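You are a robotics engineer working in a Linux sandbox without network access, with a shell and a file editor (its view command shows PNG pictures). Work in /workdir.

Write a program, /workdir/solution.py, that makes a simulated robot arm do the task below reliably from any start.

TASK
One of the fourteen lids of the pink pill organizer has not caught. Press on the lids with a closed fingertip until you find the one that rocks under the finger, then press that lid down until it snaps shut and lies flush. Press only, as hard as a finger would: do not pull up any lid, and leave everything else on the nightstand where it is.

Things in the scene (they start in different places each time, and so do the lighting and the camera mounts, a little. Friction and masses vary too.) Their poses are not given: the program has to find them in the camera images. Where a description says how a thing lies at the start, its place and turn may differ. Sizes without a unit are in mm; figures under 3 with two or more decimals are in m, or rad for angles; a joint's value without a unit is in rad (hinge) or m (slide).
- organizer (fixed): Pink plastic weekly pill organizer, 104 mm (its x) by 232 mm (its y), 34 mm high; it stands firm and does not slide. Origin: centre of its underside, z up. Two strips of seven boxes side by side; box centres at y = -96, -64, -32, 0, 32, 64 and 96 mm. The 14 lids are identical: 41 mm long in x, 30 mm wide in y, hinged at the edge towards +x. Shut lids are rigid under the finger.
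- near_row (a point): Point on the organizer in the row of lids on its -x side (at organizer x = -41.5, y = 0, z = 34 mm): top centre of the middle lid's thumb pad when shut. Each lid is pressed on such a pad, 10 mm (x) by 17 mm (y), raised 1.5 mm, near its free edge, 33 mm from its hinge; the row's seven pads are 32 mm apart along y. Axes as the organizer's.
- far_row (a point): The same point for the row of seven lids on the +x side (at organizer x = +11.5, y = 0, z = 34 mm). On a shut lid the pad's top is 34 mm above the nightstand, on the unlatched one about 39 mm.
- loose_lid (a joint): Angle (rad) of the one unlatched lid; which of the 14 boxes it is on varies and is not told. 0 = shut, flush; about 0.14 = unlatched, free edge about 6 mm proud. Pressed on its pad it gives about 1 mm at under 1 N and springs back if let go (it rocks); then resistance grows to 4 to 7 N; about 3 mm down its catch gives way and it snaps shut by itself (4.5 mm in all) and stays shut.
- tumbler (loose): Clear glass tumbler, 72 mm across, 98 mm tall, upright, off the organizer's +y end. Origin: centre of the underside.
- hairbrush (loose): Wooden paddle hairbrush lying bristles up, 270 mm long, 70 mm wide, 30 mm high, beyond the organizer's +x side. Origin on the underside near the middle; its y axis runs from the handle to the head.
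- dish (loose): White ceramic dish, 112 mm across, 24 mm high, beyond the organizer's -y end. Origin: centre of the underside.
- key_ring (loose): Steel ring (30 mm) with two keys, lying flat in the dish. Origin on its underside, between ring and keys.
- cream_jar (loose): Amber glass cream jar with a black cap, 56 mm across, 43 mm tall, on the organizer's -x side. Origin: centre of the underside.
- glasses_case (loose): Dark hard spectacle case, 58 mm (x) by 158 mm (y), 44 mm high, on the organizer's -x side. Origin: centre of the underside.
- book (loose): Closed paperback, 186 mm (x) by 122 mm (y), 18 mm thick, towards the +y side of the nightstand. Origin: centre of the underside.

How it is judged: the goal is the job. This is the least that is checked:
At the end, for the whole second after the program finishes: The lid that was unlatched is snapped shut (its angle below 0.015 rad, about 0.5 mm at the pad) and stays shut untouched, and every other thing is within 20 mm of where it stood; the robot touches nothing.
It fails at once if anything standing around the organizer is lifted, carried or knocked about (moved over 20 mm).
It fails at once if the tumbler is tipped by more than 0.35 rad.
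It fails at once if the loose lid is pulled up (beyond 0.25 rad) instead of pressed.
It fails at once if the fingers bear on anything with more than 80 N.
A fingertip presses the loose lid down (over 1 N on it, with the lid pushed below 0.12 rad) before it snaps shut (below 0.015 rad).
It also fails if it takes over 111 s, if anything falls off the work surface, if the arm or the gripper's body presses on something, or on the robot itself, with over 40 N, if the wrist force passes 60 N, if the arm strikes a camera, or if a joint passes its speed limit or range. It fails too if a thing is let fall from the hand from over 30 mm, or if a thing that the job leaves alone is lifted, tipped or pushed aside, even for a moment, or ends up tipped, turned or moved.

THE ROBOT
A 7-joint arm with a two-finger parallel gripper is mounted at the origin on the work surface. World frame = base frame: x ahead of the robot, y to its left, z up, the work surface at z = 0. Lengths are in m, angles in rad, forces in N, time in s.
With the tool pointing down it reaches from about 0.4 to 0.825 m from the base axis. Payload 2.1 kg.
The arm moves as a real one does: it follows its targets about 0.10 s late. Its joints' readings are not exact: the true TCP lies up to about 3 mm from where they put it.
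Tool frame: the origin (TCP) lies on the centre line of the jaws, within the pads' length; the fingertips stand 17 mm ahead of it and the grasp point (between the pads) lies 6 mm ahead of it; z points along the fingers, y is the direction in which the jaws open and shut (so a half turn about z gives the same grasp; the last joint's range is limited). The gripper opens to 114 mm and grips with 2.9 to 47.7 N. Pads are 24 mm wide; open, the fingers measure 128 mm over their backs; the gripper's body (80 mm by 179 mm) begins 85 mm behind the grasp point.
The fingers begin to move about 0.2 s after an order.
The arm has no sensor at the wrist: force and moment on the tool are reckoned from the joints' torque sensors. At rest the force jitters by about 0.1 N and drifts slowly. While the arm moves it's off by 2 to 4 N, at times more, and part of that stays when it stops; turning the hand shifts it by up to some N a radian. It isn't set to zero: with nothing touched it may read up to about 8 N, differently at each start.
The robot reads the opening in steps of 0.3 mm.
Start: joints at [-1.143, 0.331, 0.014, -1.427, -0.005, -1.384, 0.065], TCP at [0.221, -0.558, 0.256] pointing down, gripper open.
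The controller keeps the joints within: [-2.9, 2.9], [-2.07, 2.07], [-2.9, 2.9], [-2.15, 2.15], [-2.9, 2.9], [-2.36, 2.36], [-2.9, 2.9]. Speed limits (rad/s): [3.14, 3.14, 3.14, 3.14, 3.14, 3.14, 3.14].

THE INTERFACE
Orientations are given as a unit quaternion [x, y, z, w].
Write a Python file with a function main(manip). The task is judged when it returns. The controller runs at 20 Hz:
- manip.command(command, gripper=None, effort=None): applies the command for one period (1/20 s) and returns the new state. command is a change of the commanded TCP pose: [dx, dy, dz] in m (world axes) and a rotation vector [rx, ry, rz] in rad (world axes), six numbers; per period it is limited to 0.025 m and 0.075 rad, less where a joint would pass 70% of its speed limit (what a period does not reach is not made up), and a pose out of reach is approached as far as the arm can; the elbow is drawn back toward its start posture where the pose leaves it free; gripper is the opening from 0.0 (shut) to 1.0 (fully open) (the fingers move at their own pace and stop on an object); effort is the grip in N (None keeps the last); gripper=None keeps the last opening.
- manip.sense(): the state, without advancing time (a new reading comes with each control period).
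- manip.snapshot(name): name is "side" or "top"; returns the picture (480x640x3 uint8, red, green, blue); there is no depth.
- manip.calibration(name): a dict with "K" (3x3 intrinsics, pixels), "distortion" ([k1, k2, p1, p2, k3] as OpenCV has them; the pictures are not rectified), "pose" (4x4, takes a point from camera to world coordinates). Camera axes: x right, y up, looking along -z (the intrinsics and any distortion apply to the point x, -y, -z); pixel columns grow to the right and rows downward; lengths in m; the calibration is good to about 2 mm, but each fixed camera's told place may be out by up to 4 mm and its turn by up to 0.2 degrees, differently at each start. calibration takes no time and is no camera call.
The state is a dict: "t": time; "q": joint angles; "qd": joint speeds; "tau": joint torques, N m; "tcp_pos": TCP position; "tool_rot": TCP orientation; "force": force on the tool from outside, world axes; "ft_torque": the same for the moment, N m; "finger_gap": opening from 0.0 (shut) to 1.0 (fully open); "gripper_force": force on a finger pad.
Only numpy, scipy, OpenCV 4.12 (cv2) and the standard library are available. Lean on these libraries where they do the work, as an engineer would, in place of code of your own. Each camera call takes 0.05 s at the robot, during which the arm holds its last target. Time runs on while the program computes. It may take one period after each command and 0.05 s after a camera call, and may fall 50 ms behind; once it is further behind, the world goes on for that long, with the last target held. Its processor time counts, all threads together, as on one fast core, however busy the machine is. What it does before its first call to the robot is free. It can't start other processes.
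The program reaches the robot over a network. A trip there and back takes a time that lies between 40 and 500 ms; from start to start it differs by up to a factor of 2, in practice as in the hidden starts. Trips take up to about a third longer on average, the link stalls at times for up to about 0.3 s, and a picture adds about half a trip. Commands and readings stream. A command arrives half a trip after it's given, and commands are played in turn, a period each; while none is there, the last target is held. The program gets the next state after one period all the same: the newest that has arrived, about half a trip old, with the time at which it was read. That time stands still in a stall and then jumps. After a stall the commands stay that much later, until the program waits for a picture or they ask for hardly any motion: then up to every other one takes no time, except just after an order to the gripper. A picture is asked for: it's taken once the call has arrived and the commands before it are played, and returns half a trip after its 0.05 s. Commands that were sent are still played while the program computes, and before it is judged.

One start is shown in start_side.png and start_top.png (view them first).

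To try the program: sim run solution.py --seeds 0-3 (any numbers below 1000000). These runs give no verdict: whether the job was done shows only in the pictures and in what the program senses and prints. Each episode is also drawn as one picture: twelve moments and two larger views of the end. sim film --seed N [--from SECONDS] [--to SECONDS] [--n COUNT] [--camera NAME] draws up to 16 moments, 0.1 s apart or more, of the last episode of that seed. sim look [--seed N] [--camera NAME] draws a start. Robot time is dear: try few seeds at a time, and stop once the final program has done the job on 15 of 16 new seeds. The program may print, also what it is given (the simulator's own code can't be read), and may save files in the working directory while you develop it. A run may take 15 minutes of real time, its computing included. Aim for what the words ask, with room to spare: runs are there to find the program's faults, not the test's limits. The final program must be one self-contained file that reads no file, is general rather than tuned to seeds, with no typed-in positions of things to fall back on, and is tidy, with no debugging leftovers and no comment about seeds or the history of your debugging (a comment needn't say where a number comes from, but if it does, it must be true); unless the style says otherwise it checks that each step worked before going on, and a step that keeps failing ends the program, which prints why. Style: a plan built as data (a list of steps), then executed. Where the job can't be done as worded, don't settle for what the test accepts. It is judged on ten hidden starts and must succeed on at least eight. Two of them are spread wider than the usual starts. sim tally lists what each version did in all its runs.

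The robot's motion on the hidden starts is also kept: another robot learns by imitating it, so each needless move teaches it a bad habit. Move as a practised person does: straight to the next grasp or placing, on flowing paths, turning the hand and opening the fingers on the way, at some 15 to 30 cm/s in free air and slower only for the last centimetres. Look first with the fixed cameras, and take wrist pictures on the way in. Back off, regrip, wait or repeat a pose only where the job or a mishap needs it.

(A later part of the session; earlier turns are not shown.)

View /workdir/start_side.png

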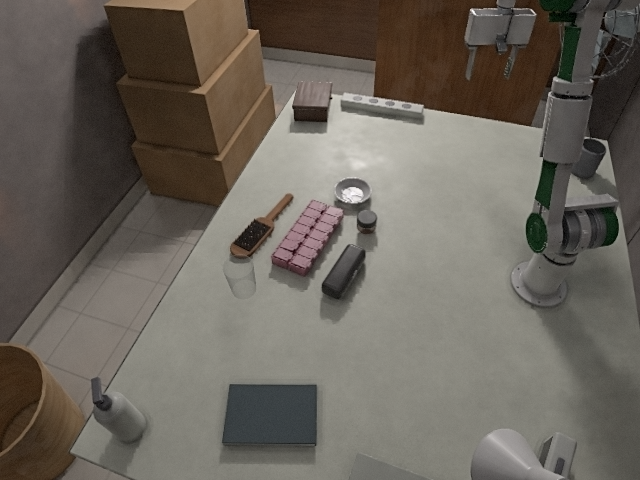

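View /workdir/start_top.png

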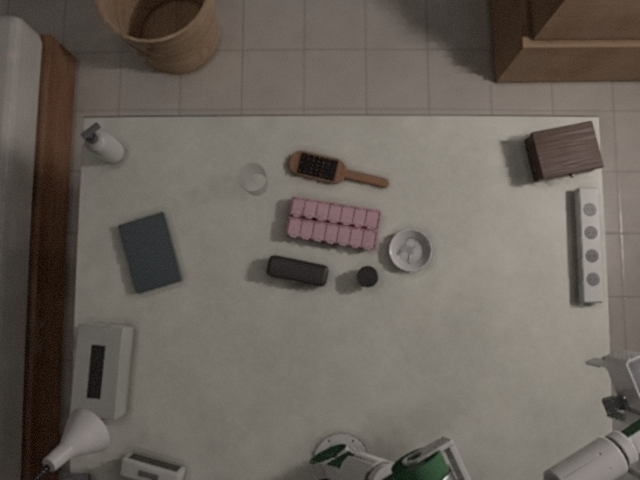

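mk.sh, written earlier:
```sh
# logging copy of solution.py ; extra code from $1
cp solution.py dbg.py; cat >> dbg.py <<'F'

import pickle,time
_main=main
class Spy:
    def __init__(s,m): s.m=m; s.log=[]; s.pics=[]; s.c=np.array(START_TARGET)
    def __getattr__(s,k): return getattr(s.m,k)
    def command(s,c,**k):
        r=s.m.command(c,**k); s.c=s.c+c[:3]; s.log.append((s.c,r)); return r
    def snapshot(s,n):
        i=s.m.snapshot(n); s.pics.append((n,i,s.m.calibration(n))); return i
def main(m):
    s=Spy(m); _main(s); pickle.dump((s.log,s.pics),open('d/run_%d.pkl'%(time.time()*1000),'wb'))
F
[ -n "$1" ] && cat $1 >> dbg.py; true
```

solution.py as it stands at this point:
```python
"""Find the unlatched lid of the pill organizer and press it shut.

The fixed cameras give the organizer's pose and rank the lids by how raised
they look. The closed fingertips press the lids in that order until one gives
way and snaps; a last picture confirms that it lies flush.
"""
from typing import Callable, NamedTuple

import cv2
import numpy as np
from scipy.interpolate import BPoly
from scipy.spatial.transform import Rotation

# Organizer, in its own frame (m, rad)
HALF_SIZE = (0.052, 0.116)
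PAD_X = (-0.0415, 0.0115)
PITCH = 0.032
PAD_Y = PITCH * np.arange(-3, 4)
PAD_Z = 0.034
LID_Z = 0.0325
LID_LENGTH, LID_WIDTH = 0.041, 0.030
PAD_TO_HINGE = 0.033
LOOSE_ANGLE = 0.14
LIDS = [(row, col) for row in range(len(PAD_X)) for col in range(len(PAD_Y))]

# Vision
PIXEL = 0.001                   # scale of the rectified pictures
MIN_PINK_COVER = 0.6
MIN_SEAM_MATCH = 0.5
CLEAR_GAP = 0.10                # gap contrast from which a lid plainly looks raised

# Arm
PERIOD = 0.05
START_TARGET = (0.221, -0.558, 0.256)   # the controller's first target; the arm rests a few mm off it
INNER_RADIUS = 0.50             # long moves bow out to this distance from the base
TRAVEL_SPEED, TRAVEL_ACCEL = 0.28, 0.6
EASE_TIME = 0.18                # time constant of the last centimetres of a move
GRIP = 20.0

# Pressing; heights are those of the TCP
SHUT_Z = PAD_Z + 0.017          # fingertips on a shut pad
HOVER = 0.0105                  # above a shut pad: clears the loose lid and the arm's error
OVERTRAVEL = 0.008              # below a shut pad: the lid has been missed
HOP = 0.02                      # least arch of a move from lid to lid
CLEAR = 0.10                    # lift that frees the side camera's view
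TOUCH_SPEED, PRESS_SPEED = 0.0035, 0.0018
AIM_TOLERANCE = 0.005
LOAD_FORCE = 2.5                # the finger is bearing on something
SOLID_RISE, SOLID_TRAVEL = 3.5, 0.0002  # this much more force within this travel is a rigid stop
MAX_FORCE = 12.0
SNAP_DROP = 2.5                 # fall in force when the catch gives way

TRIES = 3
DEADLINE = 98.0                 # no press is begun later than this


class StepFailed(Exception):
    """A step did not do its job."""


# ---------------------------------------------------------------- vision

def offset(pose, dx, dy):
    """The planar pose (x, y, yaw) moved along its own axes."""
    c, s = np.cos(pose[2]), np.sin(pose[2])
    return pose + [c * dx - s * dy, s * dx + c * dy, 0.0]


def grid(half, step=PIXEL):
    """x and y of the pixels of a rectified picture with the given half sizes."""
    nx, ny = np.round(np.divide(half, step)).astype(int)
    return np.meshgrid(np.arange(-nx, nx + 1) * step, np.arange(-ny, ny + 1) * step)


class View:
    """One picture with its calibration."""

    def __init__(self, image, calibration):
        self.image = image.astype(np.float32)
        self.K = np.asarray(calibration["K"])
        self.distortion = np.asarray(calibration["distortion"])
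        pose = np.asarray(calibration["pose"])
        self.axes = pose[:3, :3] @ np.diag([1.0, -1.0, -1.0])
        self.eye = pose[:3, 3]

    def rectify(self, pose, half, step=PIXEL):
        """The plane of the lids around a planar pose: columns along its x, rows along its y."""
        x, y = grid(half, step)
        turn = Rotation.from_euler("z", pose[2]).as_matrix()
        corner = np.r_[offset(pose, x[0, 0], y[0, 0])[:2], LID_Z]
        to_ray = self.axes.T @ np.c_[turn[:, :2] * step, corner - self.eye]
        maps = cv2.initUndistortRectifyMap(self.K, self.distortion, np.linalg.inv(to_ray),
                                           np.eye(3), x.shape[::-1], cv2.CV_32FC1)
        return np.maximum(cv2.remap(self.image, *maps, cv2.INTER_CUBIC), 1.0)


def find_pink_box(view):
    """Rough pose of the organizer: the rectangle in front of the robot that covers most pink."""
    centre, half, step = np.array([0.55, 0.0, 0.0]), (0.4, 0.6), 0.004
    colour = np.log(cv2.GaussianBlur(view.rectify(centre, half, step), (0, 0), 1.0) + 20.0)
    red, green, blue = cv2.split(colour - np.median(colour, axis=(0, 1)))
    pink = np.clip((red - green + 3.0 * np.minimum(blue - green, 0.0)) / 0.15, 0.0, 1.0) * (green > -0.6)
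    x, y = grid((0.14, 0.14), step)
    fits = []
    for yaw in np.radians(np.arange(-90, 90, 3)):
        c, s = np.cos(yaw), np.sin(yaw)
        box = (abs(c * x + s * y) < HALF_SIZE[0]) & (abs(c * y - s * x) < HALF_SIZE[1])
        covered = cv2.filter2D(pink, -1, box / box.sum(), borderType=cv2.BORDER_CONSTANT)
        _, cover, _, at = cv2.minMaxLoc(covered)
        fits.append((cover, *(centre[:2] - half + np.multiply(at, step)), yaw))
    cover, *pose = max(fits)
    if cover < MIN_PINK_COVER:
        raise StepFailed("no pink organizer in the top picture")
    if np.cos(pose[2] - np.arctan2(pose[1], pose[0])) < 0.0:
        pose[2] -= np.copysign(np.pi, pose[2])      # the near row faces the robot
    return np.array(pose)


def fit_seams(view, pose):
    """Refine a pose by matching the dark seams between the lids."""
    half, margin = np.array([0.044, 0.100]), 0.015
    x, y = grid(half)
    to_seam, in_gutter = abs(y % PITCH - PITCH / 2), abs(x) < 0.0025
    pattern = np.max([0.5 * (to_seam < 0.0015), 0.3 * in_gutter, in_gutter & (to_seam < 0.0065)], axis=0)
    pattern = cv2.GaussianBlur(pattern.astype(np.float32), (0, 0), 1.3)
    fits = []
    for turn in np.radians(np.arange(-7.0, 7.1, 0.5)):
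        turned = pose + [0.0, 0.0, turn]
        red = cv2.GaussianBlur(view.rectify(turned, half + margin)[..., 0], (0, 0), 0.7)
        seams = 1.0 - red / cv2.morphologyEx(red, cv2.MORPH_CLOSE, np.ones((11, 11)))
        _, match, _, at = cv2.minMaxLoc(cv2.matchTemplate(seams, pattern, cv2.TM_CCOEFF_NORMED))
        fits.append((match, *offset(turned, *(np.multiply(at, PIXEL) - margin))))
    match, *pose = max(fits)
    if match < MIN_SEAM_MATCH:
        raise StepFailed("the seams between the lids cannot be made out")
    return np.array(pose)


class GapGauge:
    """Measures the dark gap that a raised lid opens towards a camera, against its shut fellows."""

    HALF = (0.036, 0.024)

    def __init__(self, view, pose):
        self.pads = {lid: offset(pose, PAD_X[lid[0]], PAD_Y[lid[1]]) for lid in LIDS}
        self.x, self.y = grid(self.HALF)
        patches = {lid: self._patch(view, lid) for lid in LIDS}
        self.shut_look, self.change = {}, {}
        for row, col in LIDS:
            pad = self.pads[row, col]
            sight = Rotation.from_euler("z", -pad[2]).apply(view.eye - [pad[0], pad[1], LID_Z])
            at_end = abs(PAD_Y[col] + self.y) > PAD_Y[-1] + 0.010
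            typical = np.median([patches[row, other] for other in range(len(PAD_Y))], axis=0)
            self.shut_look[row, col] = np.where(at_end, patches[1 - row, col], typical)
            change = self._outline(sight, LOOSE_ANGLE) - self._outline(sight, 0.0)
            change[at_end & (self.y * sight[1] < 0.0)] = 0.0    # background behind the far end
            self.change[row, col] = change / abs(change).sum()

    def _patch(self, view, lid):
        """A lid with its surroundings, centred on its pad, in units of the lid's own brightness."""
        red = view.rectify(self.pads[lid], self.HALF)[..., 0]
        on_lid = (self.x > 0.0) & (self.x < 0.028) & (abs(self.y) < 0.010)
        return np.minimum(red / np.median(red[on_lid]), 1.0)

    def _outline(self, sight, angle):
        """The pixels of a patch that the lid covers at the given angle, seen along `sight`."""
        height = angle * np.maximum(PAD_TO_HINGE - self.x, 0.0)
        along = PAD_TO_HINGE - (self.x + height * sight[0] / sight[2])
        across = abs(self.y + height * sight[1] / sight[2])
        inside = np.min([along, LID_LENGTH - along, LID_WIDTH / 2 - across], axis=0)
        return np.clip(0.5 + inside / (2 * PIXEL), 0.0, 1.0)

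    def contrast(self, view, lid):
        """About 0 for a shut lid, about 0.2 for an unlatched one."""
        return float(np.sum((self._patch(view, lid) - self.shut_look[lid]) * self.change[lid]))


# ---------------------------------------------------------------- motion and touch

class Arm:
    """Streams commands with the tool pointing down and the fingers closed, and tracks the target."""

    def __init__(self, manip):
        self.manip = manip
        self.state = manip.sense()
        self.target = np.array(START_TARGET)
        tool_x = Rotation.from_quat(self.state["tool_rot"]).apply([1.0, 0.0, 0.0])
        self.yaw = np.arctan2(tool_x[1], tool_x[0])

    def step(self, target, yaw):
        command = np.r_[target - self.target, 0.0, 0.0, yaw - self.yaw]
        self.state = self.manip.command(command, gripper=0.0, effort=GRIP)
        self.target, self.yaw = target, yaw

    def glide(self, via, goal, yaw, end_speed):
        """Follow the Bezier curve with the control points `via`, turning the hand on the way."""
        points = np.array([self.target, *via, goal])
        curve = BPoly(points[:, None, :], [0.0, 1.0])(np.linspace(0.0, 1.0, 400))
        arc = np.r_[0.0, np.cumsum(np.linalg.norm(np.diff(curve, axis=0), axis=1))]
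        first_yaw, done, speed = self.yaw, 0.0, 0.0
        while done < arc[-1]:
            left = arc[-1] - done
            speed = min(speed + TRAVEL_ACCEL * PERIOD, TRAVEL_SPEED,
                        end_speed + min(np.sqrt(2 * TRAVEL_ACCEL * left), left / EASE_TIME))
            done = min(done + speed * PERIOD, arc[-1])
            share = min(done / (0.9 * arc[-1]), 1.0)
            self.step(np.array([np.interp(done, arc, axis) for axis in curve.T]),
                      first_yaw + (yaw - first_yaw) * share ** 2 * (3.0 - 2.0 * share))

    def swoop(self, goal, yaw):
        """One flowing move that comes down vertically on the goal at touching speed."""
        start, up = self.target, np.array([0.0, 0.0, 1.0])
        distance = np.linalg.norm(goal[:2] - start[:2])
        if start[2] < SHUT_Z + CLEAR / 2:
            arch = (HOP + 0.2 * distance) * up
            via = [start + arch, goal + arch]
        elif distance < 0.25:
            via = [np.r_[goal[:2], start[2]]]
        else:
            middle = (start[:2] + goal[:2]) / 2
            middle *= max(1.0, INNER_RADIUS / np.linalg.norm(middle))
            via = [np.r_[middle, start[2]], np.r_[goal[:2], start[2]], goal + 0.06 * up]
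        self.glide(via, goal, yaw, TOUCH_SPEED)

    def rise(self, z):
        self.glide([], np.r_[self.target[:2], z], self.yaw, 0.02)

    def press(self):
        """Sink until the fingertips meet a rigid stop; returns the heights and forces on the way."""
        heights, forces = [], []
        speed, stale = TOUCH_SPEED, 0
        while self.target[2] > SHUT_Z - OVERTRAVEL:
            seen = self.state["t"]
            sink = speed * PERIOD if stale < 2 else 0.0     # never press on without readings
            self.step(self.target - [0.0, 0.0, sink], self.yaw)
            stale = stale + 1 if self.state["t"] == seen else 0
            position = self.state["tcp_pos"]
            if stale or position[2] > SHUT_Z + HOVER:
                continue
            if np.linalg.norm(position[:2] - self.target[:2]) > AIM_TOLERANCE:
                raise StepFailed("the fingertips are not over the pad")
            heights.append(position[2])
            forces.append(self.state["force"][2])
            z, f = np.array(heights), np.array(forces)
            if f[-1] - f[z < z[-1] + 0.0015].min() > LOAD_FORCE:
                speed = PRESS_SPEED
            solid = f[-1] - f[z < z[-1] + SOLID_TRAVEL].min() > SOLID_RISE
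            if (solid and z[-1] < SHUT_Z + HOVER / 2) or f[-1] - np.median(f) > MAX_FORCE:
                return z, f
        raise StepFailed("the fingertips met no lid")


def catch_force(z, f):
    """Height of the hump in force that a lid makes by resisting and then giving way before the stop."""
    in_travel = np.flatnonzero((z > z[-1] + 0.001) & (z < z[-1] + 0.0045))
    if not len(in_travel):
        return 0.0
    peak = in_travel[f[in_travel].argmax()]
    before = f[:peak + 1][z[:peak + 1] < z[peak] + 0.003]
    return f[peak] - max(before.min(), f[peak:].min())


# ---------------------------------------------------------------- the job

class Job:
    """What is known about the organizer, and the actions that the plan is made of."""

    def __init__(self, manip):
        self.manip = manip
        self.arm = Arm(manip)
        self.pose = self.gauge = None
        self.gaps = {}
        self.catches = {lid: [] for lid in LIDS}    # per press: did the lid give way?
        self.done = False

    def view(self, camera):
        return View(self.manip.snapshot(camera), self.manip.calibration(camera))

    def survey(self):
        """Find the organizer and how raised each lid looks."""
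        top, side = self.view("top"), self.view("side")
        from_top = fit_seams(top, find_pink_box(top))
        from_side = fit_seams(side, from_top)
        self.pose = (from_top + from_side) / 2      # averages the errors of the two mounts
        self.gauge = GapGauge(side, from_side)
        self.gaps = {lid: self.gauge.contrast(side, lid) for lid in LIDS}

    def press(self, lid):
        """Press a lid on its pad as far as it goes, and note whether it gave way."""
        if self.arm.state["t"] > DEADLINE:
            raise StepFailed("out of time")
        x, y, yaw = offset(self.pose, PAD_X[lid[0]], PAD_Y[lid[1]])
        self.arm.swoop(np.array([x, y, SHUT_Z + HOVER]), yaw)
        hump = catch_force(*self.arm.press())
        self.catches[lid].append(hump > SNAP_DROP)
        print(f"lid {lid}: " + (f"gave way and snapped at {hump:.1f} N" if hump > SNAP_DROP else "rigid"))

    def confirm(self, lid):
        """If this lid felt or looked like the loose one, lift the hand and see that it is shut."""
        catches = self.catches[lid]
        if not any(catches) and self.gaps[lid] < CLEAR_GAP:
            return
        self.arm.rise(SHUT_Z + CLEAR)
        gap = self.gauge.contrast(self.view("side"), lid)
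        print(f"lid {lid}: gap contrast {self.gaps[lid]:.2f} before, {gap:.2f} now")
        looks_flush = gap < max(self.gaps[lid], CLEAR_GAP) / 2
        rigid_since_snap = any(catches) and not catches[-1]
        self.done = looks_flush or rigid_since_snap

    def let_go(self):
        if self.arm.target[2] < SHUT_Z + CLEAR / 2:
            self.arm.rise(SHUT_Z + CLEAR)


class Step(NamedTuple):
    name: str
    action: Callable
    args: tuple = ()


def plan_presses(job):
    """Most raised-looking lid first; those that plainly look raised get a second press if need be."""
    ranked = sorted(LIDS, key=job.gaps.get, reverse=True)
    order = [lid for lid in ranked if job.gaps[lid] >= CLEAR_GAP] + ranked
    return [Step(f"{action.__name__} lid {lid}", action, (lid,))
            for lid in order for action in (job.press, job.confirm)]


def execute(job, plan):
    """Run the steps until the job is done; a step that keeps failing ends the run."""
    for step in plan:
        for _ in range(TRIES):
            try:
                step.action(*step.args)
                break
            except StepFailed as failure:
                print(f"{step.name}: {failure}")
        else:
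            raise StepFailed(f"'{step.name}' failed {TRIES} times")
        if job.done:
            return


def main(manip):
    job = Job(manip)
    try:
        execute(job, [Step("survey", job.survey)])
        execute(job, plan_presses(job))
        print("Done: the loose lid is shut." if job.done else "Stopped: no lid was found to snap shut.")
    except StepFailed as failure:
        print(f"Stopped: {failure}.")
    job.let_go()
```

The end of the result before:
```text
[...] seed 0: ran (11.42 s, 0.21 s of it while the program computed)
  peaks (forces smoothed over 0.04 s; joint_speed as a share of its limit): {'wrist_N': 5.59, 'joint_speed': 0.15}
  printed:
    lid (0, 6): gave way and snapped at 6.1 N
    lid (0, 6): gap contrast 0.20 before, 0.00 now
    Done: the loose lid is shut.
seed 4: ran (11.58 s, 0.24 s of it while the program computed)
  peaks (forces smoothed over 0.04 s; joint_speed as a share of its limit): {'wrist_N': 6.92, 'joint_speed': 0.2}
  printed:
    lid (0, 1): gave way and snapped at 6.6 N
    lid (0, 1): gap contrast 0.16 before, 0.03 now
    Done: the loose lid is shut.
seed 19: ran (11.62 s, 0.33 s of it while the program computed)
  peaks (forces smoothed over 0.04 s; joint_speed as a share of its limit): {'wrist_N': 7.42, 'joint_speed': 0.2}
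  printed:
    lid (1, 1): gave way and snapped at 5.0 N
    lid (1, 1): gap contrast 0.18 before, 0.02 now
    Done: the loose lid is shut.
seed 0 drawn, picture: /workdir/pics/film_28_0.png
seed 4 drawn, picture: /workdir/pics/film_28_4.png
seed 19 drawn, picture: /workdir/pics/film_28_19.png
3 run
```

```bash
cd /workdir; cat > an.py <<'E'
import pickle,glob,sys
from solution import *
fs=sorted(glob.glob('d/run_*.pkl'))[-int(sys.argv[1]):]; tiles=[]
for f in fs:
    L,P=pickle.load(open(f,'rb'))
    t=np.array([s['t'] for c,s in L]); p=np.array([s['tcp_pos'] for c,s in L]); F=np.array([s['force'] for c,s in L]); c=np.array([c for c,s in L]); q=np.array([s['q'] for c,s in L])
    im=np.full((330,640,3),255,np.uint8)
    k=p[:,2]<.064; f0=np.median(F[k,2])
    def pl(x,y,col,w=1): cv2.polylines(im,[np.c_[x,y].astype(np.int32)],False,col,w,cv2.LINE_AA)
    for v in range(-4,17,2): cv2.line(im,(0,260-v*15),(300,260-v*15),(220,220,220) if v else (120,120,120))
    for v in range(46,65,2): cv2.line(im,((v-46)*16,0),((v-46)*16,330),(220,220,220))
    pl((p[k,2]*1e3-46)*16,260-(F[k,2]-f0)*15,(0,0,200))
    sp=np.linalg.norm(np.diff(c,axis=0),axis=1)*20; i=np.arange(len(sp))*330/len(sp)+305
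    pl(i,320-sp*900,(200,0,0)); pl(i,320-p[1:,2]*1100,(0,140,0))
    V=[View(i,cal) for n,i,cal in P]; p2=fit_seams(V[1],fit_seams(V[0],find_pink_box(V[0])))
    r=[cv2.resize(np.clip(v.rectify(p2,(.065,.13),.0005)*1.2,0,255)[...,::-1].astype(np.uint8),(165,330),interpolation=cv2.INTER_AREA) for v in (V[1],V[-1])]
    tiles.append(np.hstack([im]+r)); j=p[:,2].argmin()
    print(f,'floor %.1f'%(p[j,2]*1e3),'xyerr',((p[j]-c[j])[:2]*1e3).round(1),'max aim %.1f'%(np.linalg.norm((p-c)[p[:,2]<.0615,:2],axis=1).max()*1e3),'rmin %.3f'%np.linalg.norm(p[:,:2],axis=1).min(),'r %.3f'%np.linalg.norm(p[j,:2]),'q4 %.2f'%q[:,3].min(),'q7',q[[0,-1],6].round(2))
if len(tiles)%2: tiles.append(tiles[0]*0)
cv2.imwrite('d/an.png',np.vstack([np.hstack(tiles[i:i+2]) for i in range(0,len(tiles),2)]))
E
python an.py 3
```

View /workdir/d/an.png

View /workdir/pics/film_28_0.png

```text
d/run_1799215630197.pkl floor 51.7 xyerr [-0.1  0.1] max aim 3.5 rmin 0.557 r 0.619 q4 -1.66 q7 [ 0.07 -0.56]
d/run_1799215631422.pkl floor 51.6 xyerr [-0.2  0.1] max aim 2.5 rmin 0.497 r 0.574 q4 -1.78 q7 [0.07 0.92]
d/run_1799215632038.pkl floor 51.8 xyerr [-0.2  0.1] max aim 4.2 rmin 0.515 r 0.678 q4 -1.68 q7 [0.07 0.79]
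```

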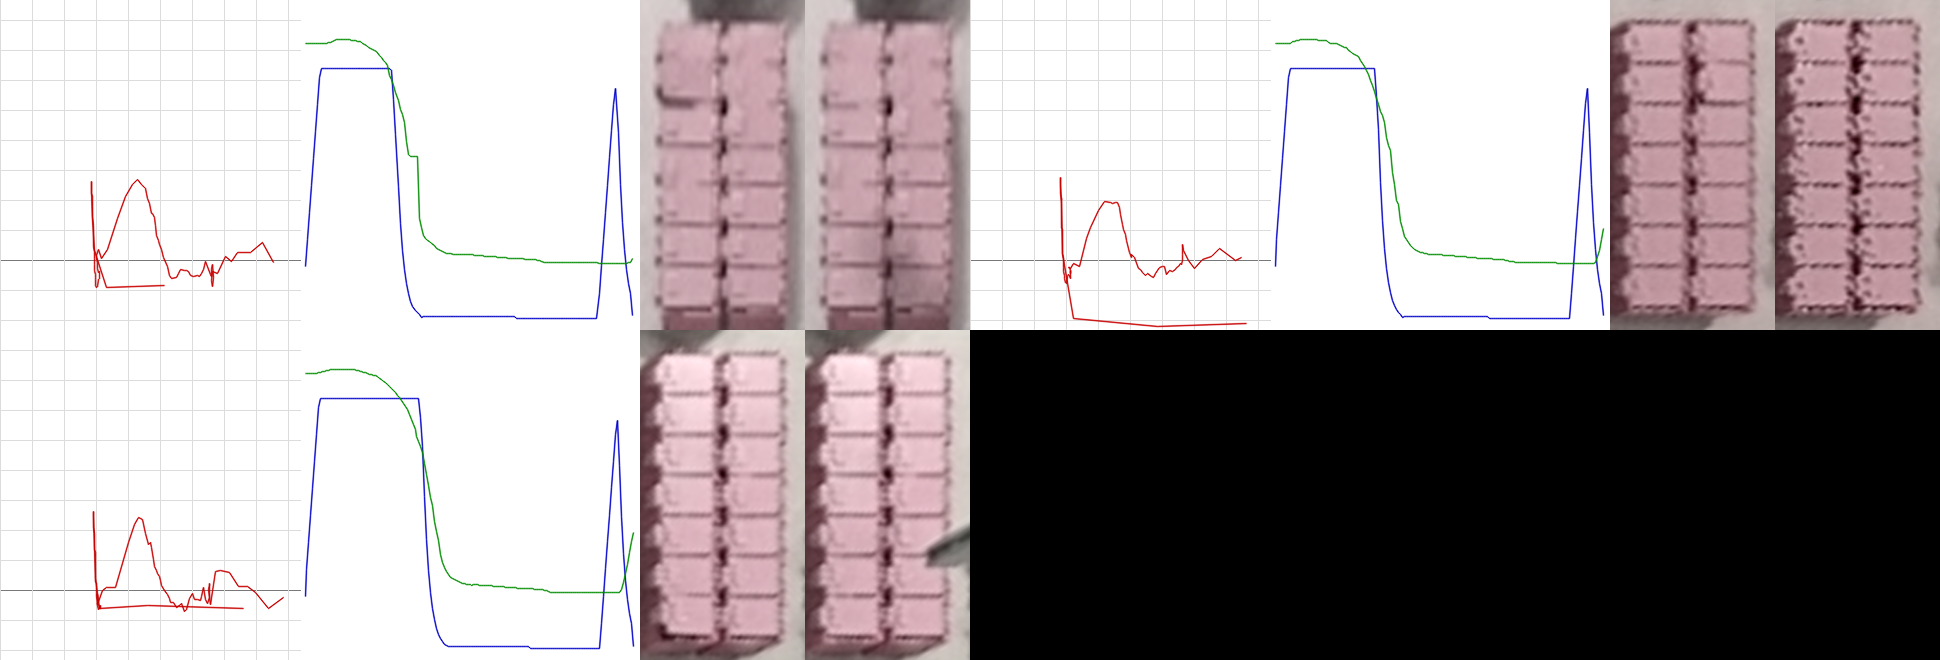

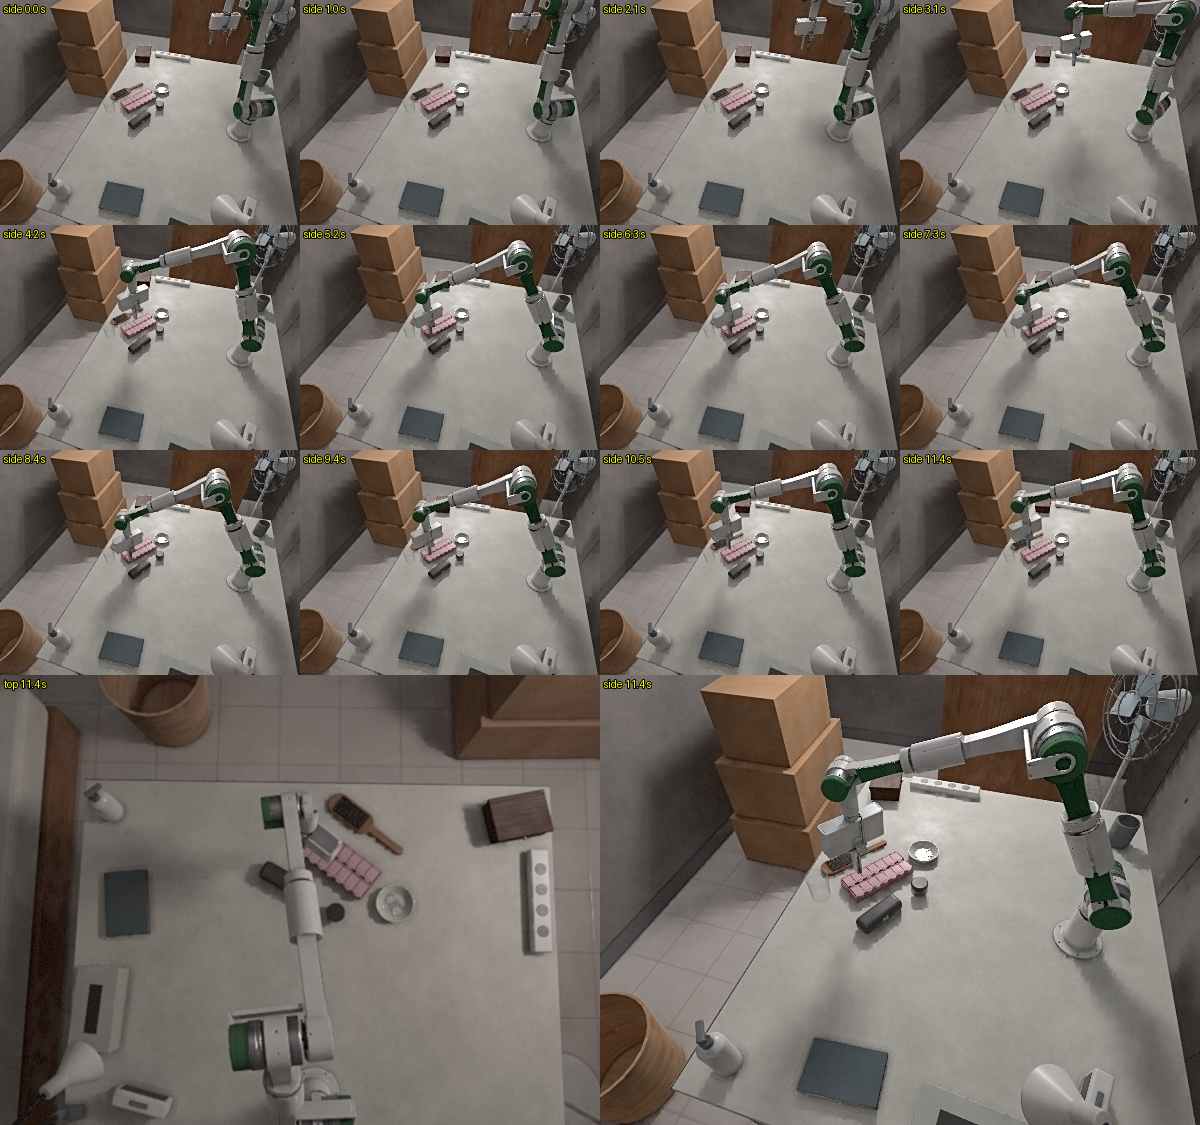

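```bash
cd /workdir; python - <<'E'
s=open('solution.py').read()
s=s.replace("""            if np.linalg.norm(position[:2] - self.target[:2]) > AIM_TOLERANCE:
""","""            low = position[2] < SHUT_Z + HOVER / 2
            if low and np.linalg.norm(position[:2] - self.target[:2]) > AIM_TOLERANCE:
""").replace("if (solid and z[-1] < SHUT_Z + HOVER / 2) or","if (solid and low) or")
open('solution.py','w').write(s)
E
cat > x.py <<'E'
_sv=Job.survey
def sv(self):
    _sv(self); best=max(LIDS,key=self.gaps.get); print('true',best)
    wrong=[l for l in [(1,6),(0,0),(0,1),(0,6),(1,best[1]),(0,best[1])] if l!=best][:4]
    self.gaps={l:0. for l in LIDS}
    for i,l in enumerate(wrong+[best]): self.gaps[l]=.09-.01*i
Job.survey=sv
E
sh mk.sh x.py; sim run dbg.py --seeds 7,21; python an.py 2
```

View /workdir/d/an.png

```text
seed 7: ran (31.79 s, 0.25 s of it while the program computed)
  peaks (forces smoothed over 0.04 s; joint_speed as a share of its limit): {'wrist_N': 10.64, 'joint_speed': 0.2}
  printed:
    true (0, 5)
    lid (1, 6): rigid
    lid (0, 0): rigid
    lid (0, 1): rigid
    lid (0, 6): rigid
    lid (0, 5): gave way and snapped at 4.0 N
    lid (0, 5): gap contrast 0.05 before, -0.00 now
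    Done: the loose lid is shut.
seed 21: ran (23.88 s, 0.21 s of it while the program computed)
  peaks (forces smoothed over 0.04 s; joint_speed as a share of its limit): {'wrist_N': 11.6, 'joint_speed': 0.23}
  printed:
    true (1, 6)
    lid (0, 0): rigid
    lid (0, 1): rigid
    lid (0, 6): rigid
    lid (1, 6): gave way and snapped at 5.6 N
    lid (1, 6): gap contrast 0.05 before, -0.01 now
    Done: the loose lid is shut.
seed 7 drawn, picture: /workdir/pics/film_30_7.png
seed 21 drawn, picture: /workdir/pics/film_30_21.png
2 run
d/run_1799215715957.pkl floor 51.5 xyerr [  5.7 -35.5] max aim 102.5 rmin 0.422 r 0.444 q4 -2.12 q7 [0.07 0.11]
d/run_1799215729483.pkl floor 51.5 xyerr [-0.1 -0.1] max aim 101.8 rmin 0.461 r 0.492 q4 -1.95 q7 [0.07 0.07]
```

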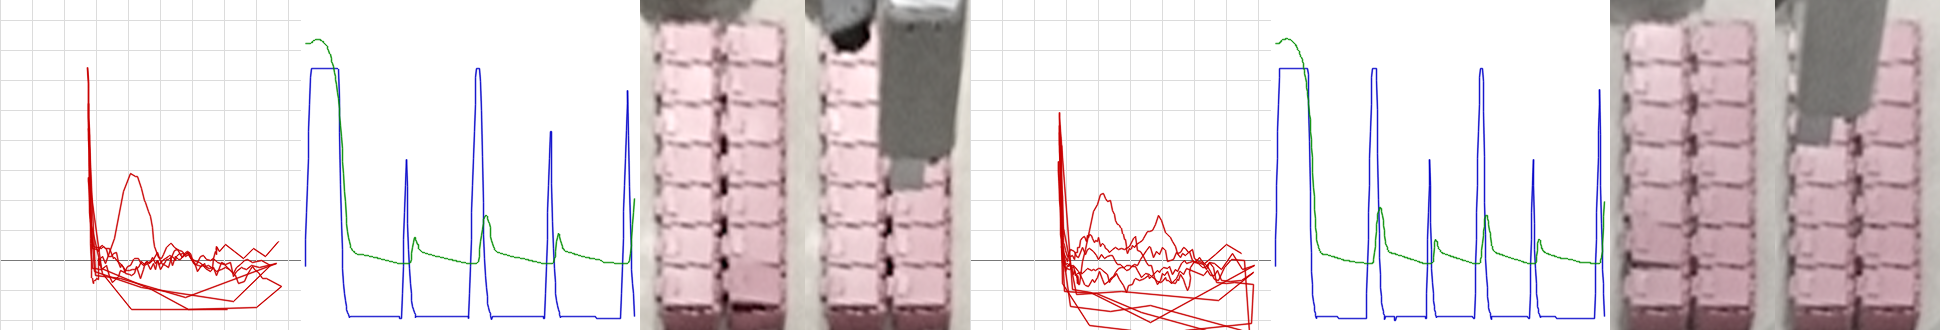

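```bash
cd /workdir; python - <<'E'
s=open('solution.py').read()
def rep(a,b):
    global s
    assert s.count(a)==1,a
    s=s.replace(a,b)
rep("import Rotation\n","import Rotation, Slerp\n")
rep("SNAP_DROP = 2.5","SNAP_DROP = 3.0")
rep("TRAVEL_SPEED, TRAVEL_ACCEL =","""UPRIGHT_RADIUS = 0.425          # nearer the base the hand leans, to spare the elbow's range
HAND_LENGTH = 0.28              # roughly, from the wrist to the fingertips
TIP_AHEAD = 0.017               # from the TCP to the fingertips
TRAVEL_SPEED, TRAVEL_ACCEL =""")
rep("SHUT_Z = PAD_Z + 0.017      ","SHUT_Z = PAD_Z + TIP_AHEAD  ")
rep('''class Arm:
    """Streams commands with the tool pointing down and the fingers closed, and tracks the target."""
''','''def pointing_down(yaw):
    return Rotation.from_euler("xz", [np.pi, yaw])


def hover_pose(pad):
    """TCP position and orientation that put the fingertips just above a pad (x, y, yaw)."""
    radius = np.linalg.norm(pad[:2])
    lean = max(UPRIGHT_RADIUS - radius, 0.0) / HAND_LENGTH
    turn = Rotation.from_rotvec(lean / radius * np.array([-pad[1], pad[0], 0.0])) * pointing_down(pad[2])
    return np.r_[pad[:2], PAD_Z + HOVER] - turn.apply([0.0, 0.0, TIP_AHEAD]), turn


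class Arm:
    """Streams commands with the fingers closed, and tracks the commanded pose."""
''')
rep("self.yaw = np.arctan2(tool_x[1], tool_x[0])","self.turn = pointing_down(np.arctan2(tool_x[1], tool_x[0]))")
rep("def step(self, target, yaw)","def step(self, target, turn)")
rep("0.0, 0.0, yaw - self.yaw]","(turn * self.turn.inv()).as_rotvec()]")
rep("self.target, self.yaw = target, yaw","self.target, self.turn = target, turn")
rep("goal, yaw, end_speed","goal, turn, end_speed")
rep("        first_yaw, done, speed = self.yaw, 0.0, 0.0\n","        turning = Slerp([0.0, 1.0], Rotation.concatenate([self.turn, turn]))\n        done = speed = 0.0\n")
rep("first_yaw + (yaw - first_yaw) * share ** 2 * (3.0 - 2.0 * share))","turning((1.0 - np.cos(np.pi * share)) / 2))")
rep("swoop(self, goal, yaw)","swoop(self, goal, turn)")
rep("goal, yaw, TOUCH","goal, turn, TOUCH")
rep("self.yaw, 0.02","self.turn, 0.02")
rep("sink], self.yaw","sink], self.turn")
rep("""        x, y, yaw = offset(self.pose, PAD_X[lid[0]], PAD_Y[lid[1]])
        self.arm.swoop(np.array([x, y, SHUT_Z + HOVER]), yaw)
""","""        self.arm.swoop(*hover_pose(offset(self.pose, PAD_X[lid[0]], PAD_Y[lid[1]])))
""")
open('solution.py','w').write(s)
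E
python -c "
from solution import *
for p in ([.39,0,.3],[0.3,0.25,-.3],[.6,0,.3]):
    g,t=hover_pose(np.array(p)); print(g,t.as_matrix()[:,[0,2]].T.round(3))"
cat > x.py <<'E'
UPRIGHT_RADIUS=0.50
E
sh mk.sh x.py; sim run dbg.py --seeds 15; python an.py 1
```

```text
[3.92119470e-01 1.94635974e-18 6.13673603e-02] [[ 0.948  0.296 -0.119]
 [-0.125 -0.    -0.992]]
[0.3016045  0.25133709 0.06137121] [[ 0.952 -0.298 -0.067]
 [-0.094 -0.079 -0.992]]
[6.00000000e-01 1.98891461e-18 6.15000000e-02] [[ 0.955  0.296 -0.   ]
 [ 0.    -0.    -1.   ]]
seed 15: ran (12.5 s, 0.21 s of it while the program computed)
  peaks (forces smoothed over 0.04 s; joint_speed as a share of its limit): {'wrist_N': 8.81, 'joint_speed': 0.17}
  printed:
    lid (0, 2): gave way and snapped at 6.6 N
    lid (0, 2): gap contrast 0.20 before, 0.01 now
    Done: the loose lid is shut.
seed 15 drawn, picture: /workdir/pics/film_31_15.png
1 run
d/run_1799215803696.pkl floor 51.7 xyerr [-0.1  0.1] max aim 3.4 rmin 0.463 r 0.489 q4 -1.97 q7 [ 0.07 -0.36]
```

```bash
cd /workdir; sed -n '1,62p;180,300p' solution.py; sim run solution.py --seeds 1000-1007
```

```text
"""Find the unlatched lid of the pill organizer and press it shut.

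The fixed cameras give the organizer's pose and rank the lids by how raised
they look. The closed fingertips press the lids in that order until one gives
way and snaps; a last picture confirms that it lies flush.
"""
from typing import Callable, NamedTuple

import cv2
import numpy as np
from scipy.interpolate import BPoly
from scipy.spatial.transform import Rotation, Slerp

# Organizer, in its own frame (m, rad)
HALF_SIZE = (0.052, 0.116)
PAD_X = (-0.0415, 0.0115)
PITCH = 0.032
PAD_Y = PITCH * np.arange(-3, 4)
PAD_Z = 0.034
LID_Z = 0.0325
LID_LENGTH, LID_WIDTH = 0.041, 0.030
PAD_TO_HINGE = 0.033
LOOSE_ANGLE = 0.14
LIDS = [(row, col) for row in range(len(PAD_X)) for col in range(len(PAD_Y))]

# Vision
PIXEL = 0.001                   # scale of the rectified pictures
MIN_PINK_COVER = 0.6
MIN_SEAM_MATCH = 0.5
CLEAR_GAP = 0.10                # gap contrast from which a lid plainly looks raised

# Arm
PERIOD = 0.05
START_TARGET = (0.221, -0.558, 0.256)   # the controller's first target; the arm rests a few mm off it
INNER_RADIUS = 0.50             # long moves bow out to this distance from the base
UPRIGHT_RADIUS = 0.425          # nearer the base the hand leans, to spare the elbow's range
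HAND_LENGTH = 0.28              # roughly, from the wrist to the fingertips
TIP_AHEAD = 0.017               # from the TCP to the fingertips
TRAVEL_SPEED, TRAVEL_ACCEL = 0.28, 0.6
EASE_TIME = 0.18                # time constant of the last centimetres of a move
GRIP = 20.0

# Pressing; heights are those of the TCP
SHUT_Z = PAD_Z + TIP_AHEAD      # fingertips on a shut pad
HOVER = 0.0105                  # above a shut pad: clears the loose lid and the arm's error
OVERTRAVEL = 0.008              # below a shut pad: the lid has been missed
HOP = 0.02                      # least arch of a move from lid to lid
CLEAR = 0.10                    # lift that frees the side camera's view
TOUCH_SPEED, PRESS_SPEED = 0.0035, 0.0018
AIM_TOLERANCE = 0.005
LOAD_FORCE = 2.5                # the finger is bearing on something
SOLID_RISE, SOLID_TRAVEL = 3.5, 0.0002  # this much more force within this travel is a rigid stop
MAX_FORCE = 12.0
SNAP_DROP = 3.0                 # fall in force when the catch gives way

TRIES = 3
DEADLINE = 98.0                 # no press is begun later than this


class StepFailed(Exception):
    """A step did not do its job."""


# ---------------------------------------------------------------- motion and touch

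def pointing_down(yaw):
    return Rotation.from_euler("xz", [np.pi, yaw])


def hover_pose(pad):
    """TCP position and orientation that put the fingertips just above a pad (x, y, yaw)."""
    radius = np.linalg.norm(pad[:2])
    lean = max(UPRIGHT_RADIUS - radius, 0.0) / HAND_LENGTH
    turn = Rotation.from_rotvec(lean / radius * np.array([-pad[1], pad[0], 0.0])) * pointing_down(pad[2])
    return np.r_[pad[:2], PAD_Z + HOVER] - turn.apply([0.0, 0.0, TIP_AHEAD]), turn


class Arm:
    """Streams commands with the fingers closed, and tracks the commanded pose."""

    def __init__(self, manip):
        self.manip = manip
        self.state = manip.sense()
        self.target = np.array(START_TARGET)
        tool_x = Rotation.from_quat(self.state["tool_rot"]).apply([1.0, 0.0, 0.0])
        self.turn = pointing_down(np.arctan2(tool_x[1], tool_x[0]))

    def step(self, target, turn):
        command = np.r_[target - self.target, (turn * self.turn.inv()).as_rotvec()]
        self.state = self.manip.command(command, gripper=0.0, effort=GRIP)
        self.target, self.turn = target, turn

    def glide(self, via, goal, turn, end_speed):
        """Follow the Bezier curve with the control points `via`, turning the hand on the way."""
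        points = np.array([self.target, *via, goal])
        curve = BPoly(points[:, None, :], [0.0, 1.0])(np.linspace(0.0, 1.0, 400))
        arc = np.r_[0.0, np.cumsum(np.linalg.norm(np.diff(curve, axis=0), axis=1))]
        turning = Slerp([0.0, 1.0], Rotation.concatenate([self.turn, turn]))
        done = speed = 0.0
        while done < arc[-1]:
            left = arc[-1] - done
            speed = min(speed + TRAVEL_ACCEL * PERIOD, TRAVEL_SPEED,
                        end_speed + min(np.sqrt(2 * TRAVEL_ACCEL * left), left / EASE_TIME))
            done = min(done + speed * PERIOD, arc[-1])
            share = min(done / (0.9 * arc[-1]), 1.0)
            self.step(np.array([np.interp(done, arc, axis) for axis in curve.T]),
                      turning((1.0 - np.cos(np.pi * share)) / 2))

    def swoop(self, goal, turn):
        """One flowing move that comes down vertically on the goal at touching speed."""
        start, up = self.target, np.array([0.0, 0.0, 1.0])
        distance = np.linalg.norm(goal[:2] - start[:2])
        if start[2] < SHUT_Z + CLEAR / 2:
            arch = (HOP + 0.2 * distance) * up
            via = [start + arch, goal + arch]
        elif distance < 0.25:
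            via = [np.r_[goal[:2], start[2]]]
        else:
            middle = (start[:2] + goal[:2]) / 2
            middle *= max(1.0, INNER_RADIUS / np.linalg.norm(middle))
            via = [np.r_[middle, start[2]], np.r_[goal[:2], start[2]], goal + 0.06 * up]
        self.glide(via, goal, turn, TOUCH_SPEED)

    def rise(self, z):
        self.glide([], np.r_[self.target[:2], z], self.turn, 0.02)

    def press(self):
        """Sink until the fingertips meet a rigid stop; returns the heights and forces on the way."""
        heights, forces = [], []
        speed, stale = TOUCH_SPEED, 0
        while self.target[2] > SHUT_Z - OVERTRAVEL:
            seen = self.state["t"]
            sink = speed * PERIOD if stale < 2 else 0.0     # never press on without readings
            self.step(self.target - [0.0, 0.0, sink], self.turn)
            stale = stale + 1 if self.state["t"] == seen else 0
            position = self.state["tcp_pos"]
            if stale or position[2] > SHUT_Z + HOVER:
                continue
            low = position[2] < SHUT_Z + HOVER / 2
            if low and np.linalg.norm(position[:2] - self.target[:2]) > AIM_TOLERANCE:
                raise StepFailed("the fingertips are not over the pad")
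            heights.append(position[2])
            forces.append(self.state["force"][2])
            z, f = np.array(heights), np.array(forces)
            if f[-1] - f[z < z[-1] + 0.0015].min() > LOAD_FORCE:
                speed = PRESS_SPEED
            solid = f[-1] - f[z < z[-1] + SOLID_TRAVEL].min() > SOLID_RISE
            if (solid and low) or f[-1] - np.median(f) > MAX_FORCE:
                return z, f
        raise StepFailed("the fingertips met no lid")


def catch_force(z, f):
    """Height of the hump in force that a lid makes by resisting and then giving way before the stop."""
    in_travel = np.flatnonzero((z > z[-1] + 0.001) & (z < z[-1] + 0.0045))
    if not len(in_travel):
        return 0.0
    peak = in_travel[f[in_travel].argmax()]
    before = f[:peak + 1][z[:peak + 1] < z[peak] + 0.003]
    return f[peak] - max(before.min(), f[peak:].min())


# ---------------------------------------------------------------- the job

class Job:
    """What is known about the organizer, and the actions that the plan is made of."""

    def __init__(self, manip):
        self.manip = manip
        self.arm = Arm(manip)
        self.pose = self.gauge = None
        self.gaps = {}
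        self.catches = {lid: [] for lid in LIDS}    # per press: did the lid give way?
        self.done = False

    def view(self, camera):
        return View(self.manip.snapshot(camera), self.manip.calibration(camera))

    def survey(self):
        """Find the organizer and how raised each lid looks."""
        top, side = self.view("top"), self.view("side")
        from_top = fit_seams(top, find_pink_box(top))
        from_side = fit_seams(side, from_top)
seed 1000: ran (11.75 s, 0.31 s of it while the program computed)
  peaks (forces smoothed over 0.04 s; joint_speed as a share of its limit): {'wrist_N': 6.51, 'joint_speed': 0.15}
  printed:
    lid (1, 0): gave way and snapped at 5.4 N
    lid (1, 0): gap contrast 0.20 before, -0.04 now
    Done: the loose lid is shut.
seed 1001: ran (10.8 s, 0.3 s of it while the program computed)
  peaks (forces smoothed over 0.04 s; joint_speed as a share of its limit): {'wrist_N': 6.68, 'joint_speed': 0.21}
  printed:
    lid (0, 1): gave way and snapped at 6.8 N
    lid (0, 1): gap contrast 0.18 before, 0.00 now
    Done: the loose lid is shut.
seed 1002: ran (11.43 s, 0.28 s of it while the program computed)
  peaks (forces smoothed over 0.04 s; joint_speed as a share of its limit): {'wrist_N': 6.6, 'joint_speed': 0.17}
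  printed:
    lid (1, 0): gave way and snapped at 6.8 N
    lid (1, 0): gap contrast 0.17 before, -0.02 now
    Done: the loose lid is shut.
seed 1003: ran (11.82 s, 0.25 s of it while the program computed)
  peaks (forces smoothed over 0.04 s; joint_speed as a share of its limit): {'wrist_N': 6.79, 'joint_speed': 0.19}
  printed:
    lid (1, 1): gave way and snapped at 5.6 N
    lid (1, 1): gap contrast 0.17 before, 0.03 now
    Done: the loose lid is shut.
seed 1004: ran (11.8 s, 0.44 s of it while the program computed)
  peaks (forces smoothed over 0.04 s; joint_speed as a share of its limit): {'wrist_N': 6.56, 'joint_speed': 0.16}
  printed:
    lid (1, 5): gave way and snapped at 4.9 N
    lid (1, 5): gap contrast 0.18 before, -0.04 now
    Done: the loose lid is shut.
seed 1005: ran (12.16 s, 0.41 s of it while the program computed)
  peaks (forces smoothed over 0.04 s; joint_speed as a share of its limit): {'wrist_N': 6.64, 'joint_speed': 0.17}
  printed:
    lid (0, 3): gave way and snapped at 6.4 N
    lid (0, 3): gap contrast 0.22 before, -0.08 now
    Done: the loose lid is shut.
seed 1006: ran (12.08 s, 0.24 s of it while the program computed)
  peaks (forces smoothed over 0.04 s; joint_speed as a share of its limit): {'wrist_N': 6.55, 'joint_speed': 0.16}
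  printed:
    lid (1, 6): gave way and snapped at 5.3 N
    lid (1, 6): gap contrast 0.16 before, -0.04 now
    Done: the loose lid is shut.
seed 1007: ran (11.62 s, 0.34 s of it while the program computed)
  peaks (forces smoothed over 0.04 s; joint_speed as a share of its limit): {'wrist_N': 6.76, 'joint_speed': 0.22}
  printed:
    lid (1, 3): gave way and snapped at 5.0 N
    lid (1, 3): gap contrast 0.19 before, 0.01 now
    Done: the loose lid is shut.
seed 1000 drawn, picture: /workdir/pics/film_39_1000.png
seed 1001 drawn, picture: /workdir/pics/film_39_1001.png
seed 1002 drawn, picture: /workdir/pics/film_39_1002.png
seed 1003 drawn, picture: /workdir/pics/film_39_1003.png
seed 1004 drawn, picture: /workdir/pics/film_39_1004.png
seed 1005 drawn, picture: /workdir/pics/film_39_1005.png
seed 1006 drawn, picture: /workdir/pics/film_39_1006.png
seed 1007 drawn, picture: /workdir/pics/film_39_1007.png
8 run
```

```bash
cd /workdir; sim run solution.py --seeds 1008-1015 | grep -v drawn; sim tally; python - <<'E'
import cv2,glob,numpy as np
fs=sorted(glob.glob('pics/film_*_10??.png'),key=lambda f:f[-8:]); T=[]
for f in fs:
    im=cv2.imread(f); a=cv2.resize(im[:225,:300],(600,450),interpolation=cv2.INTER_CUBIC); b=im[675:1125,600:]
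    T.append(np.hstack([a[90:340,150:400],b[90:340,150:400]]))
cv2.imwrite('d/end.png',np.vstack([np.hstack(T[i:i+4]) for i in range(0,16,4)]))
E
```

View /workdir/d/end.png

```text
seed 1008: ran (11.32 s, 0.36 s of it while the program computed)
  peaks (forces smoothed over 0.04 s; joint_speed as a share of its limit): {'wrist_N': 7.18, 'joint_speed': 0.33}
  printed:
    lid (0, 2): gave way and snapped at 4.4 N
    lid (0, 2): gap contrast 0.22 before, -0.02 now
    Done: the loose lid is shut.
seed 1009: ran (12.01 s, 0.24 s of it while the program computed)
  peaks (forces smoothed over 0.04 s; joint_speed as a share of its limit): {'wrist_N': 7.14, 'joint_speed': 0.17}
  printed:
    lid (1, 2): gave way and snapped at 5.6 N
    lid (1, 2): gap contrast 0.18 before, -0.01 now
    Done: the loose lid is shut.
seed 1010: ran (11.0 s, 0.27 s of it while the program computed)
  peaks (forces smoothed over 0.04 s; joint_speed as a share of its limit): {'wrist_N': 6.69, 'joint_speed': 0.2}
  printed:
    lid (0, 4): gave way and snapped at 4.9 N
    lid (0, 4): gap contrast 0.25 before, 0.01 now
    Done: the loose lid is shut.
seed 1011: ran (11.98 s, 0.27 s of it while the program computed)
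  peaks (forces smoothed over 0.04 s; joint_speed as a share of its limit): {'wrist_N': 8.39, 'joint_speed': 0.2}
  printed:
    lid (0, 0): gave way and snapped at 4.5 N
    lid (0, 0): gap contrast 0.34 before, 0.01 now
    Done: the loose lid is shut.
seed 1012: ran (11.68 s, 0.26 s of it while the program computed)
  peaks (forces smoothed over 0.04 s; joint_speed as a share of its limit): {'wrist_N': 7.38, 'joint_speed': 0.18}
  printed:
    lid (0, 0): gave way and snapped at 4.7 N
    lid (0, 0): gap contrast 0.34 before, -0.01 now
    Done: the loose lid is shut.
seed 1013: ran (11.22 s, 0.28 s of it while the program computed)
  peaks (forces smoothed over 0.04 s; joint_speed as a share of its limit): {'wrist_N': 7.08, 'joint_speed': 0.19}
  printed:
    lid (0, 5): gave way and snapped at 3.3 N
    lid (0, 5): gap contrast 0.21 before, -0.00 now
    Done: the loose lid is shut.
seed 1014: ran (11.31 s, 0.27 s of it while the program computed)
  peaks (forces smoothed over 0.04 s; joint_speed as a share of its limit): {'wrist_N': 7.29, 'joint_speed': 0.18}
  printed:
    lid (1, 2): gave way and snapped at 4.9 N
    lid (1, 2): gap contrast 0.21 before, -0.01 now
    Done: the loose lid is shut.
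seed 1015: ran (11.42 s, 0.19 s of it while the program computed)
  peaks (forces smoothed over 0.04 s; joint_speed as a share of its limit): {'wrist_N': 6.93, 'joint_speed': 0.2}
  printed:
    lid (1, 1): gave way and snapped at 6.2 N
    lid (1, 1): gap contrast 0.13 before, -0.01 now
    Done: the loose lid is shut.
8 run
version 1, grab.py: 4 runs, on seeds 0-3; peak wrist force 0 N, highest fall 0 mm, largest shift of a thing to be left alone 0 mm
version 2, grab.py: 20 runs, on seeds 4-23; peak wrist force 0 N, highest fall 0 mm, largest shift of a thing to be left alone 0 mm
version 3, exp.py: 1 runs, on seeds 2; peak wrist force 21 N, highest fall 0 mm, largest shift of a thing to be left alone 0 mm
version 4, dbg.py: 3 runs, on seeds 0,4,19; peak wrist force 7 N, highest fall 0 mm, largest shift of a thing to be left alone 0 mm
version 5, dbg.py: 2 runs, on seeds 7,21; peak wrist force 12 N, highest fall 0 mm, largest shift of a thing to be left alone 0 mm
version 6, dbg.py: 1 runs, on seeds 15; peak wrist force 9 N, highest fall 0 mm, largest shift of a thing to be left alone 0 mm
version 7, solution.py as it stands: 16 runs, on seeds 1000-1015; peak wrist force 8 N, highest fall 0 mm, largest shift of a thing to be left alone 0 mm
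```

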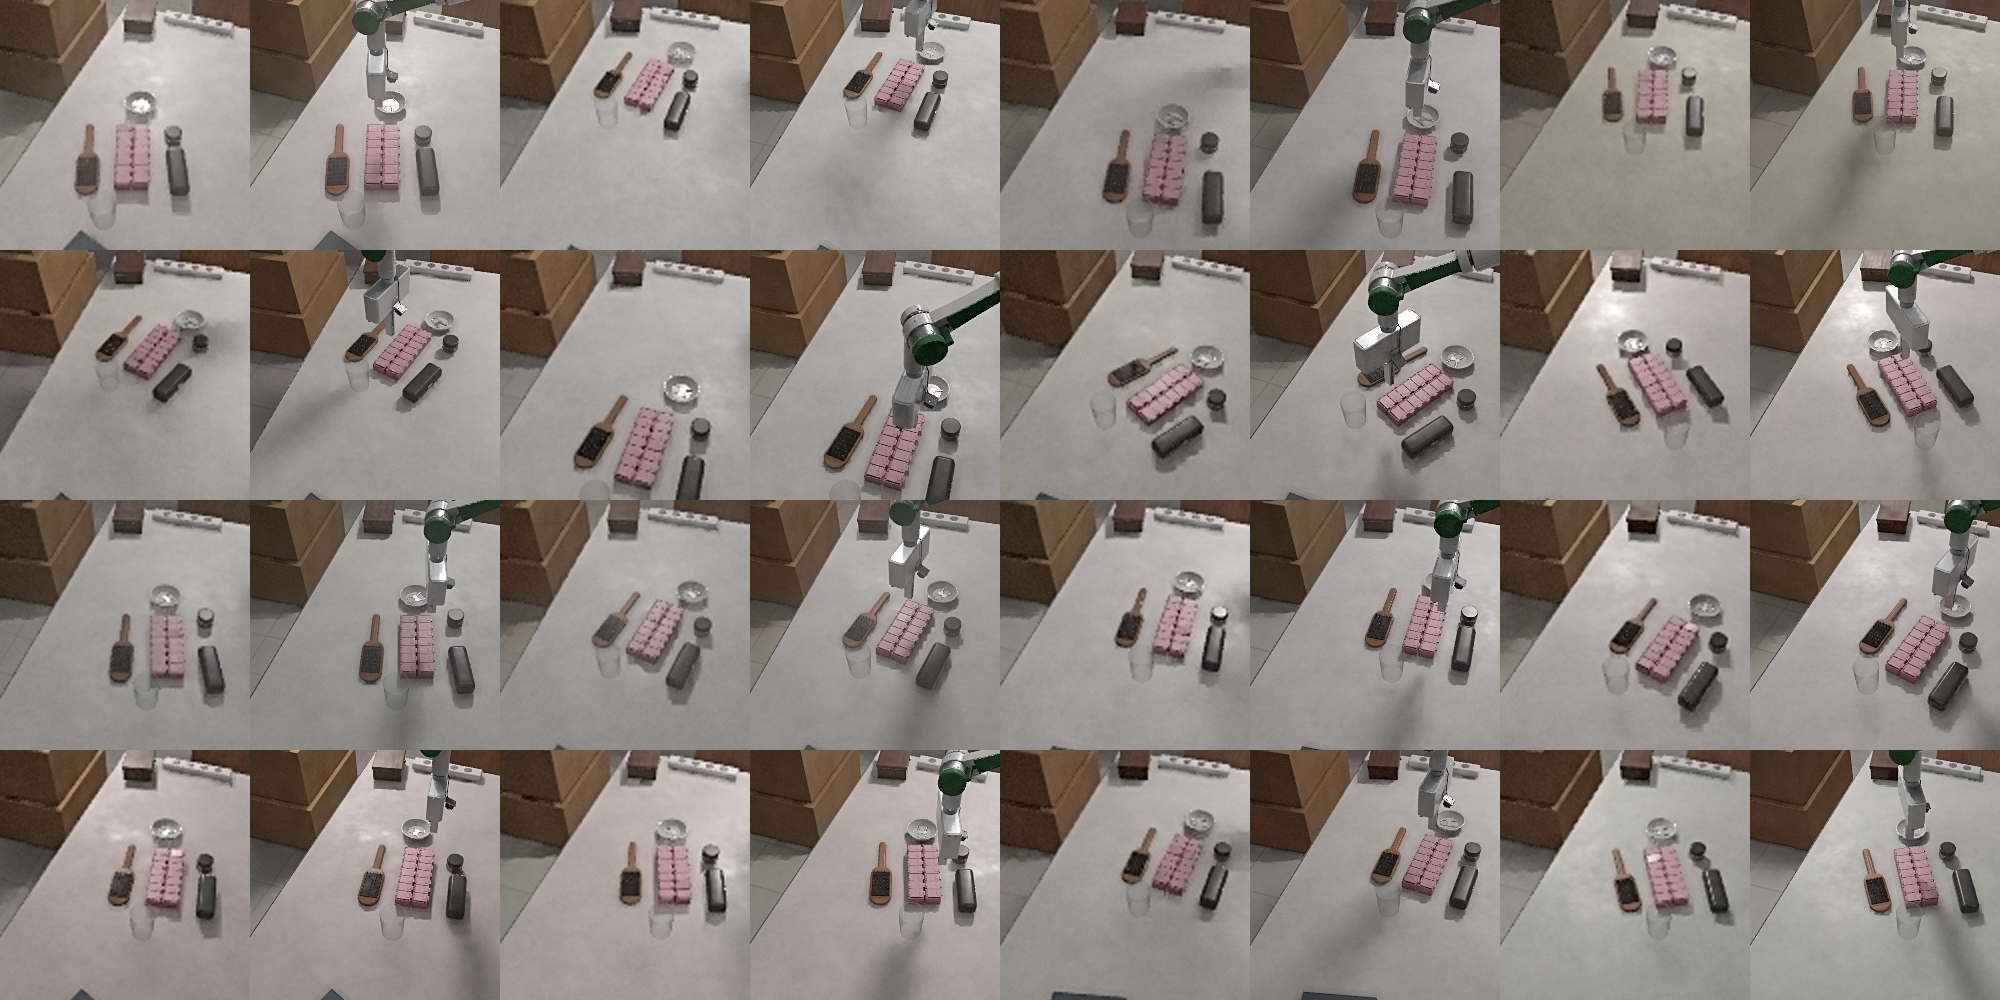

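```bash
cd /workdir; rm -rf d dbg.py exp.py grab.py v.py vis.py tv.py an.py pl.py x.py mk.sh __pycache__; ls
```

```text
pics
solution.py
start_side.png
start_top.png
```

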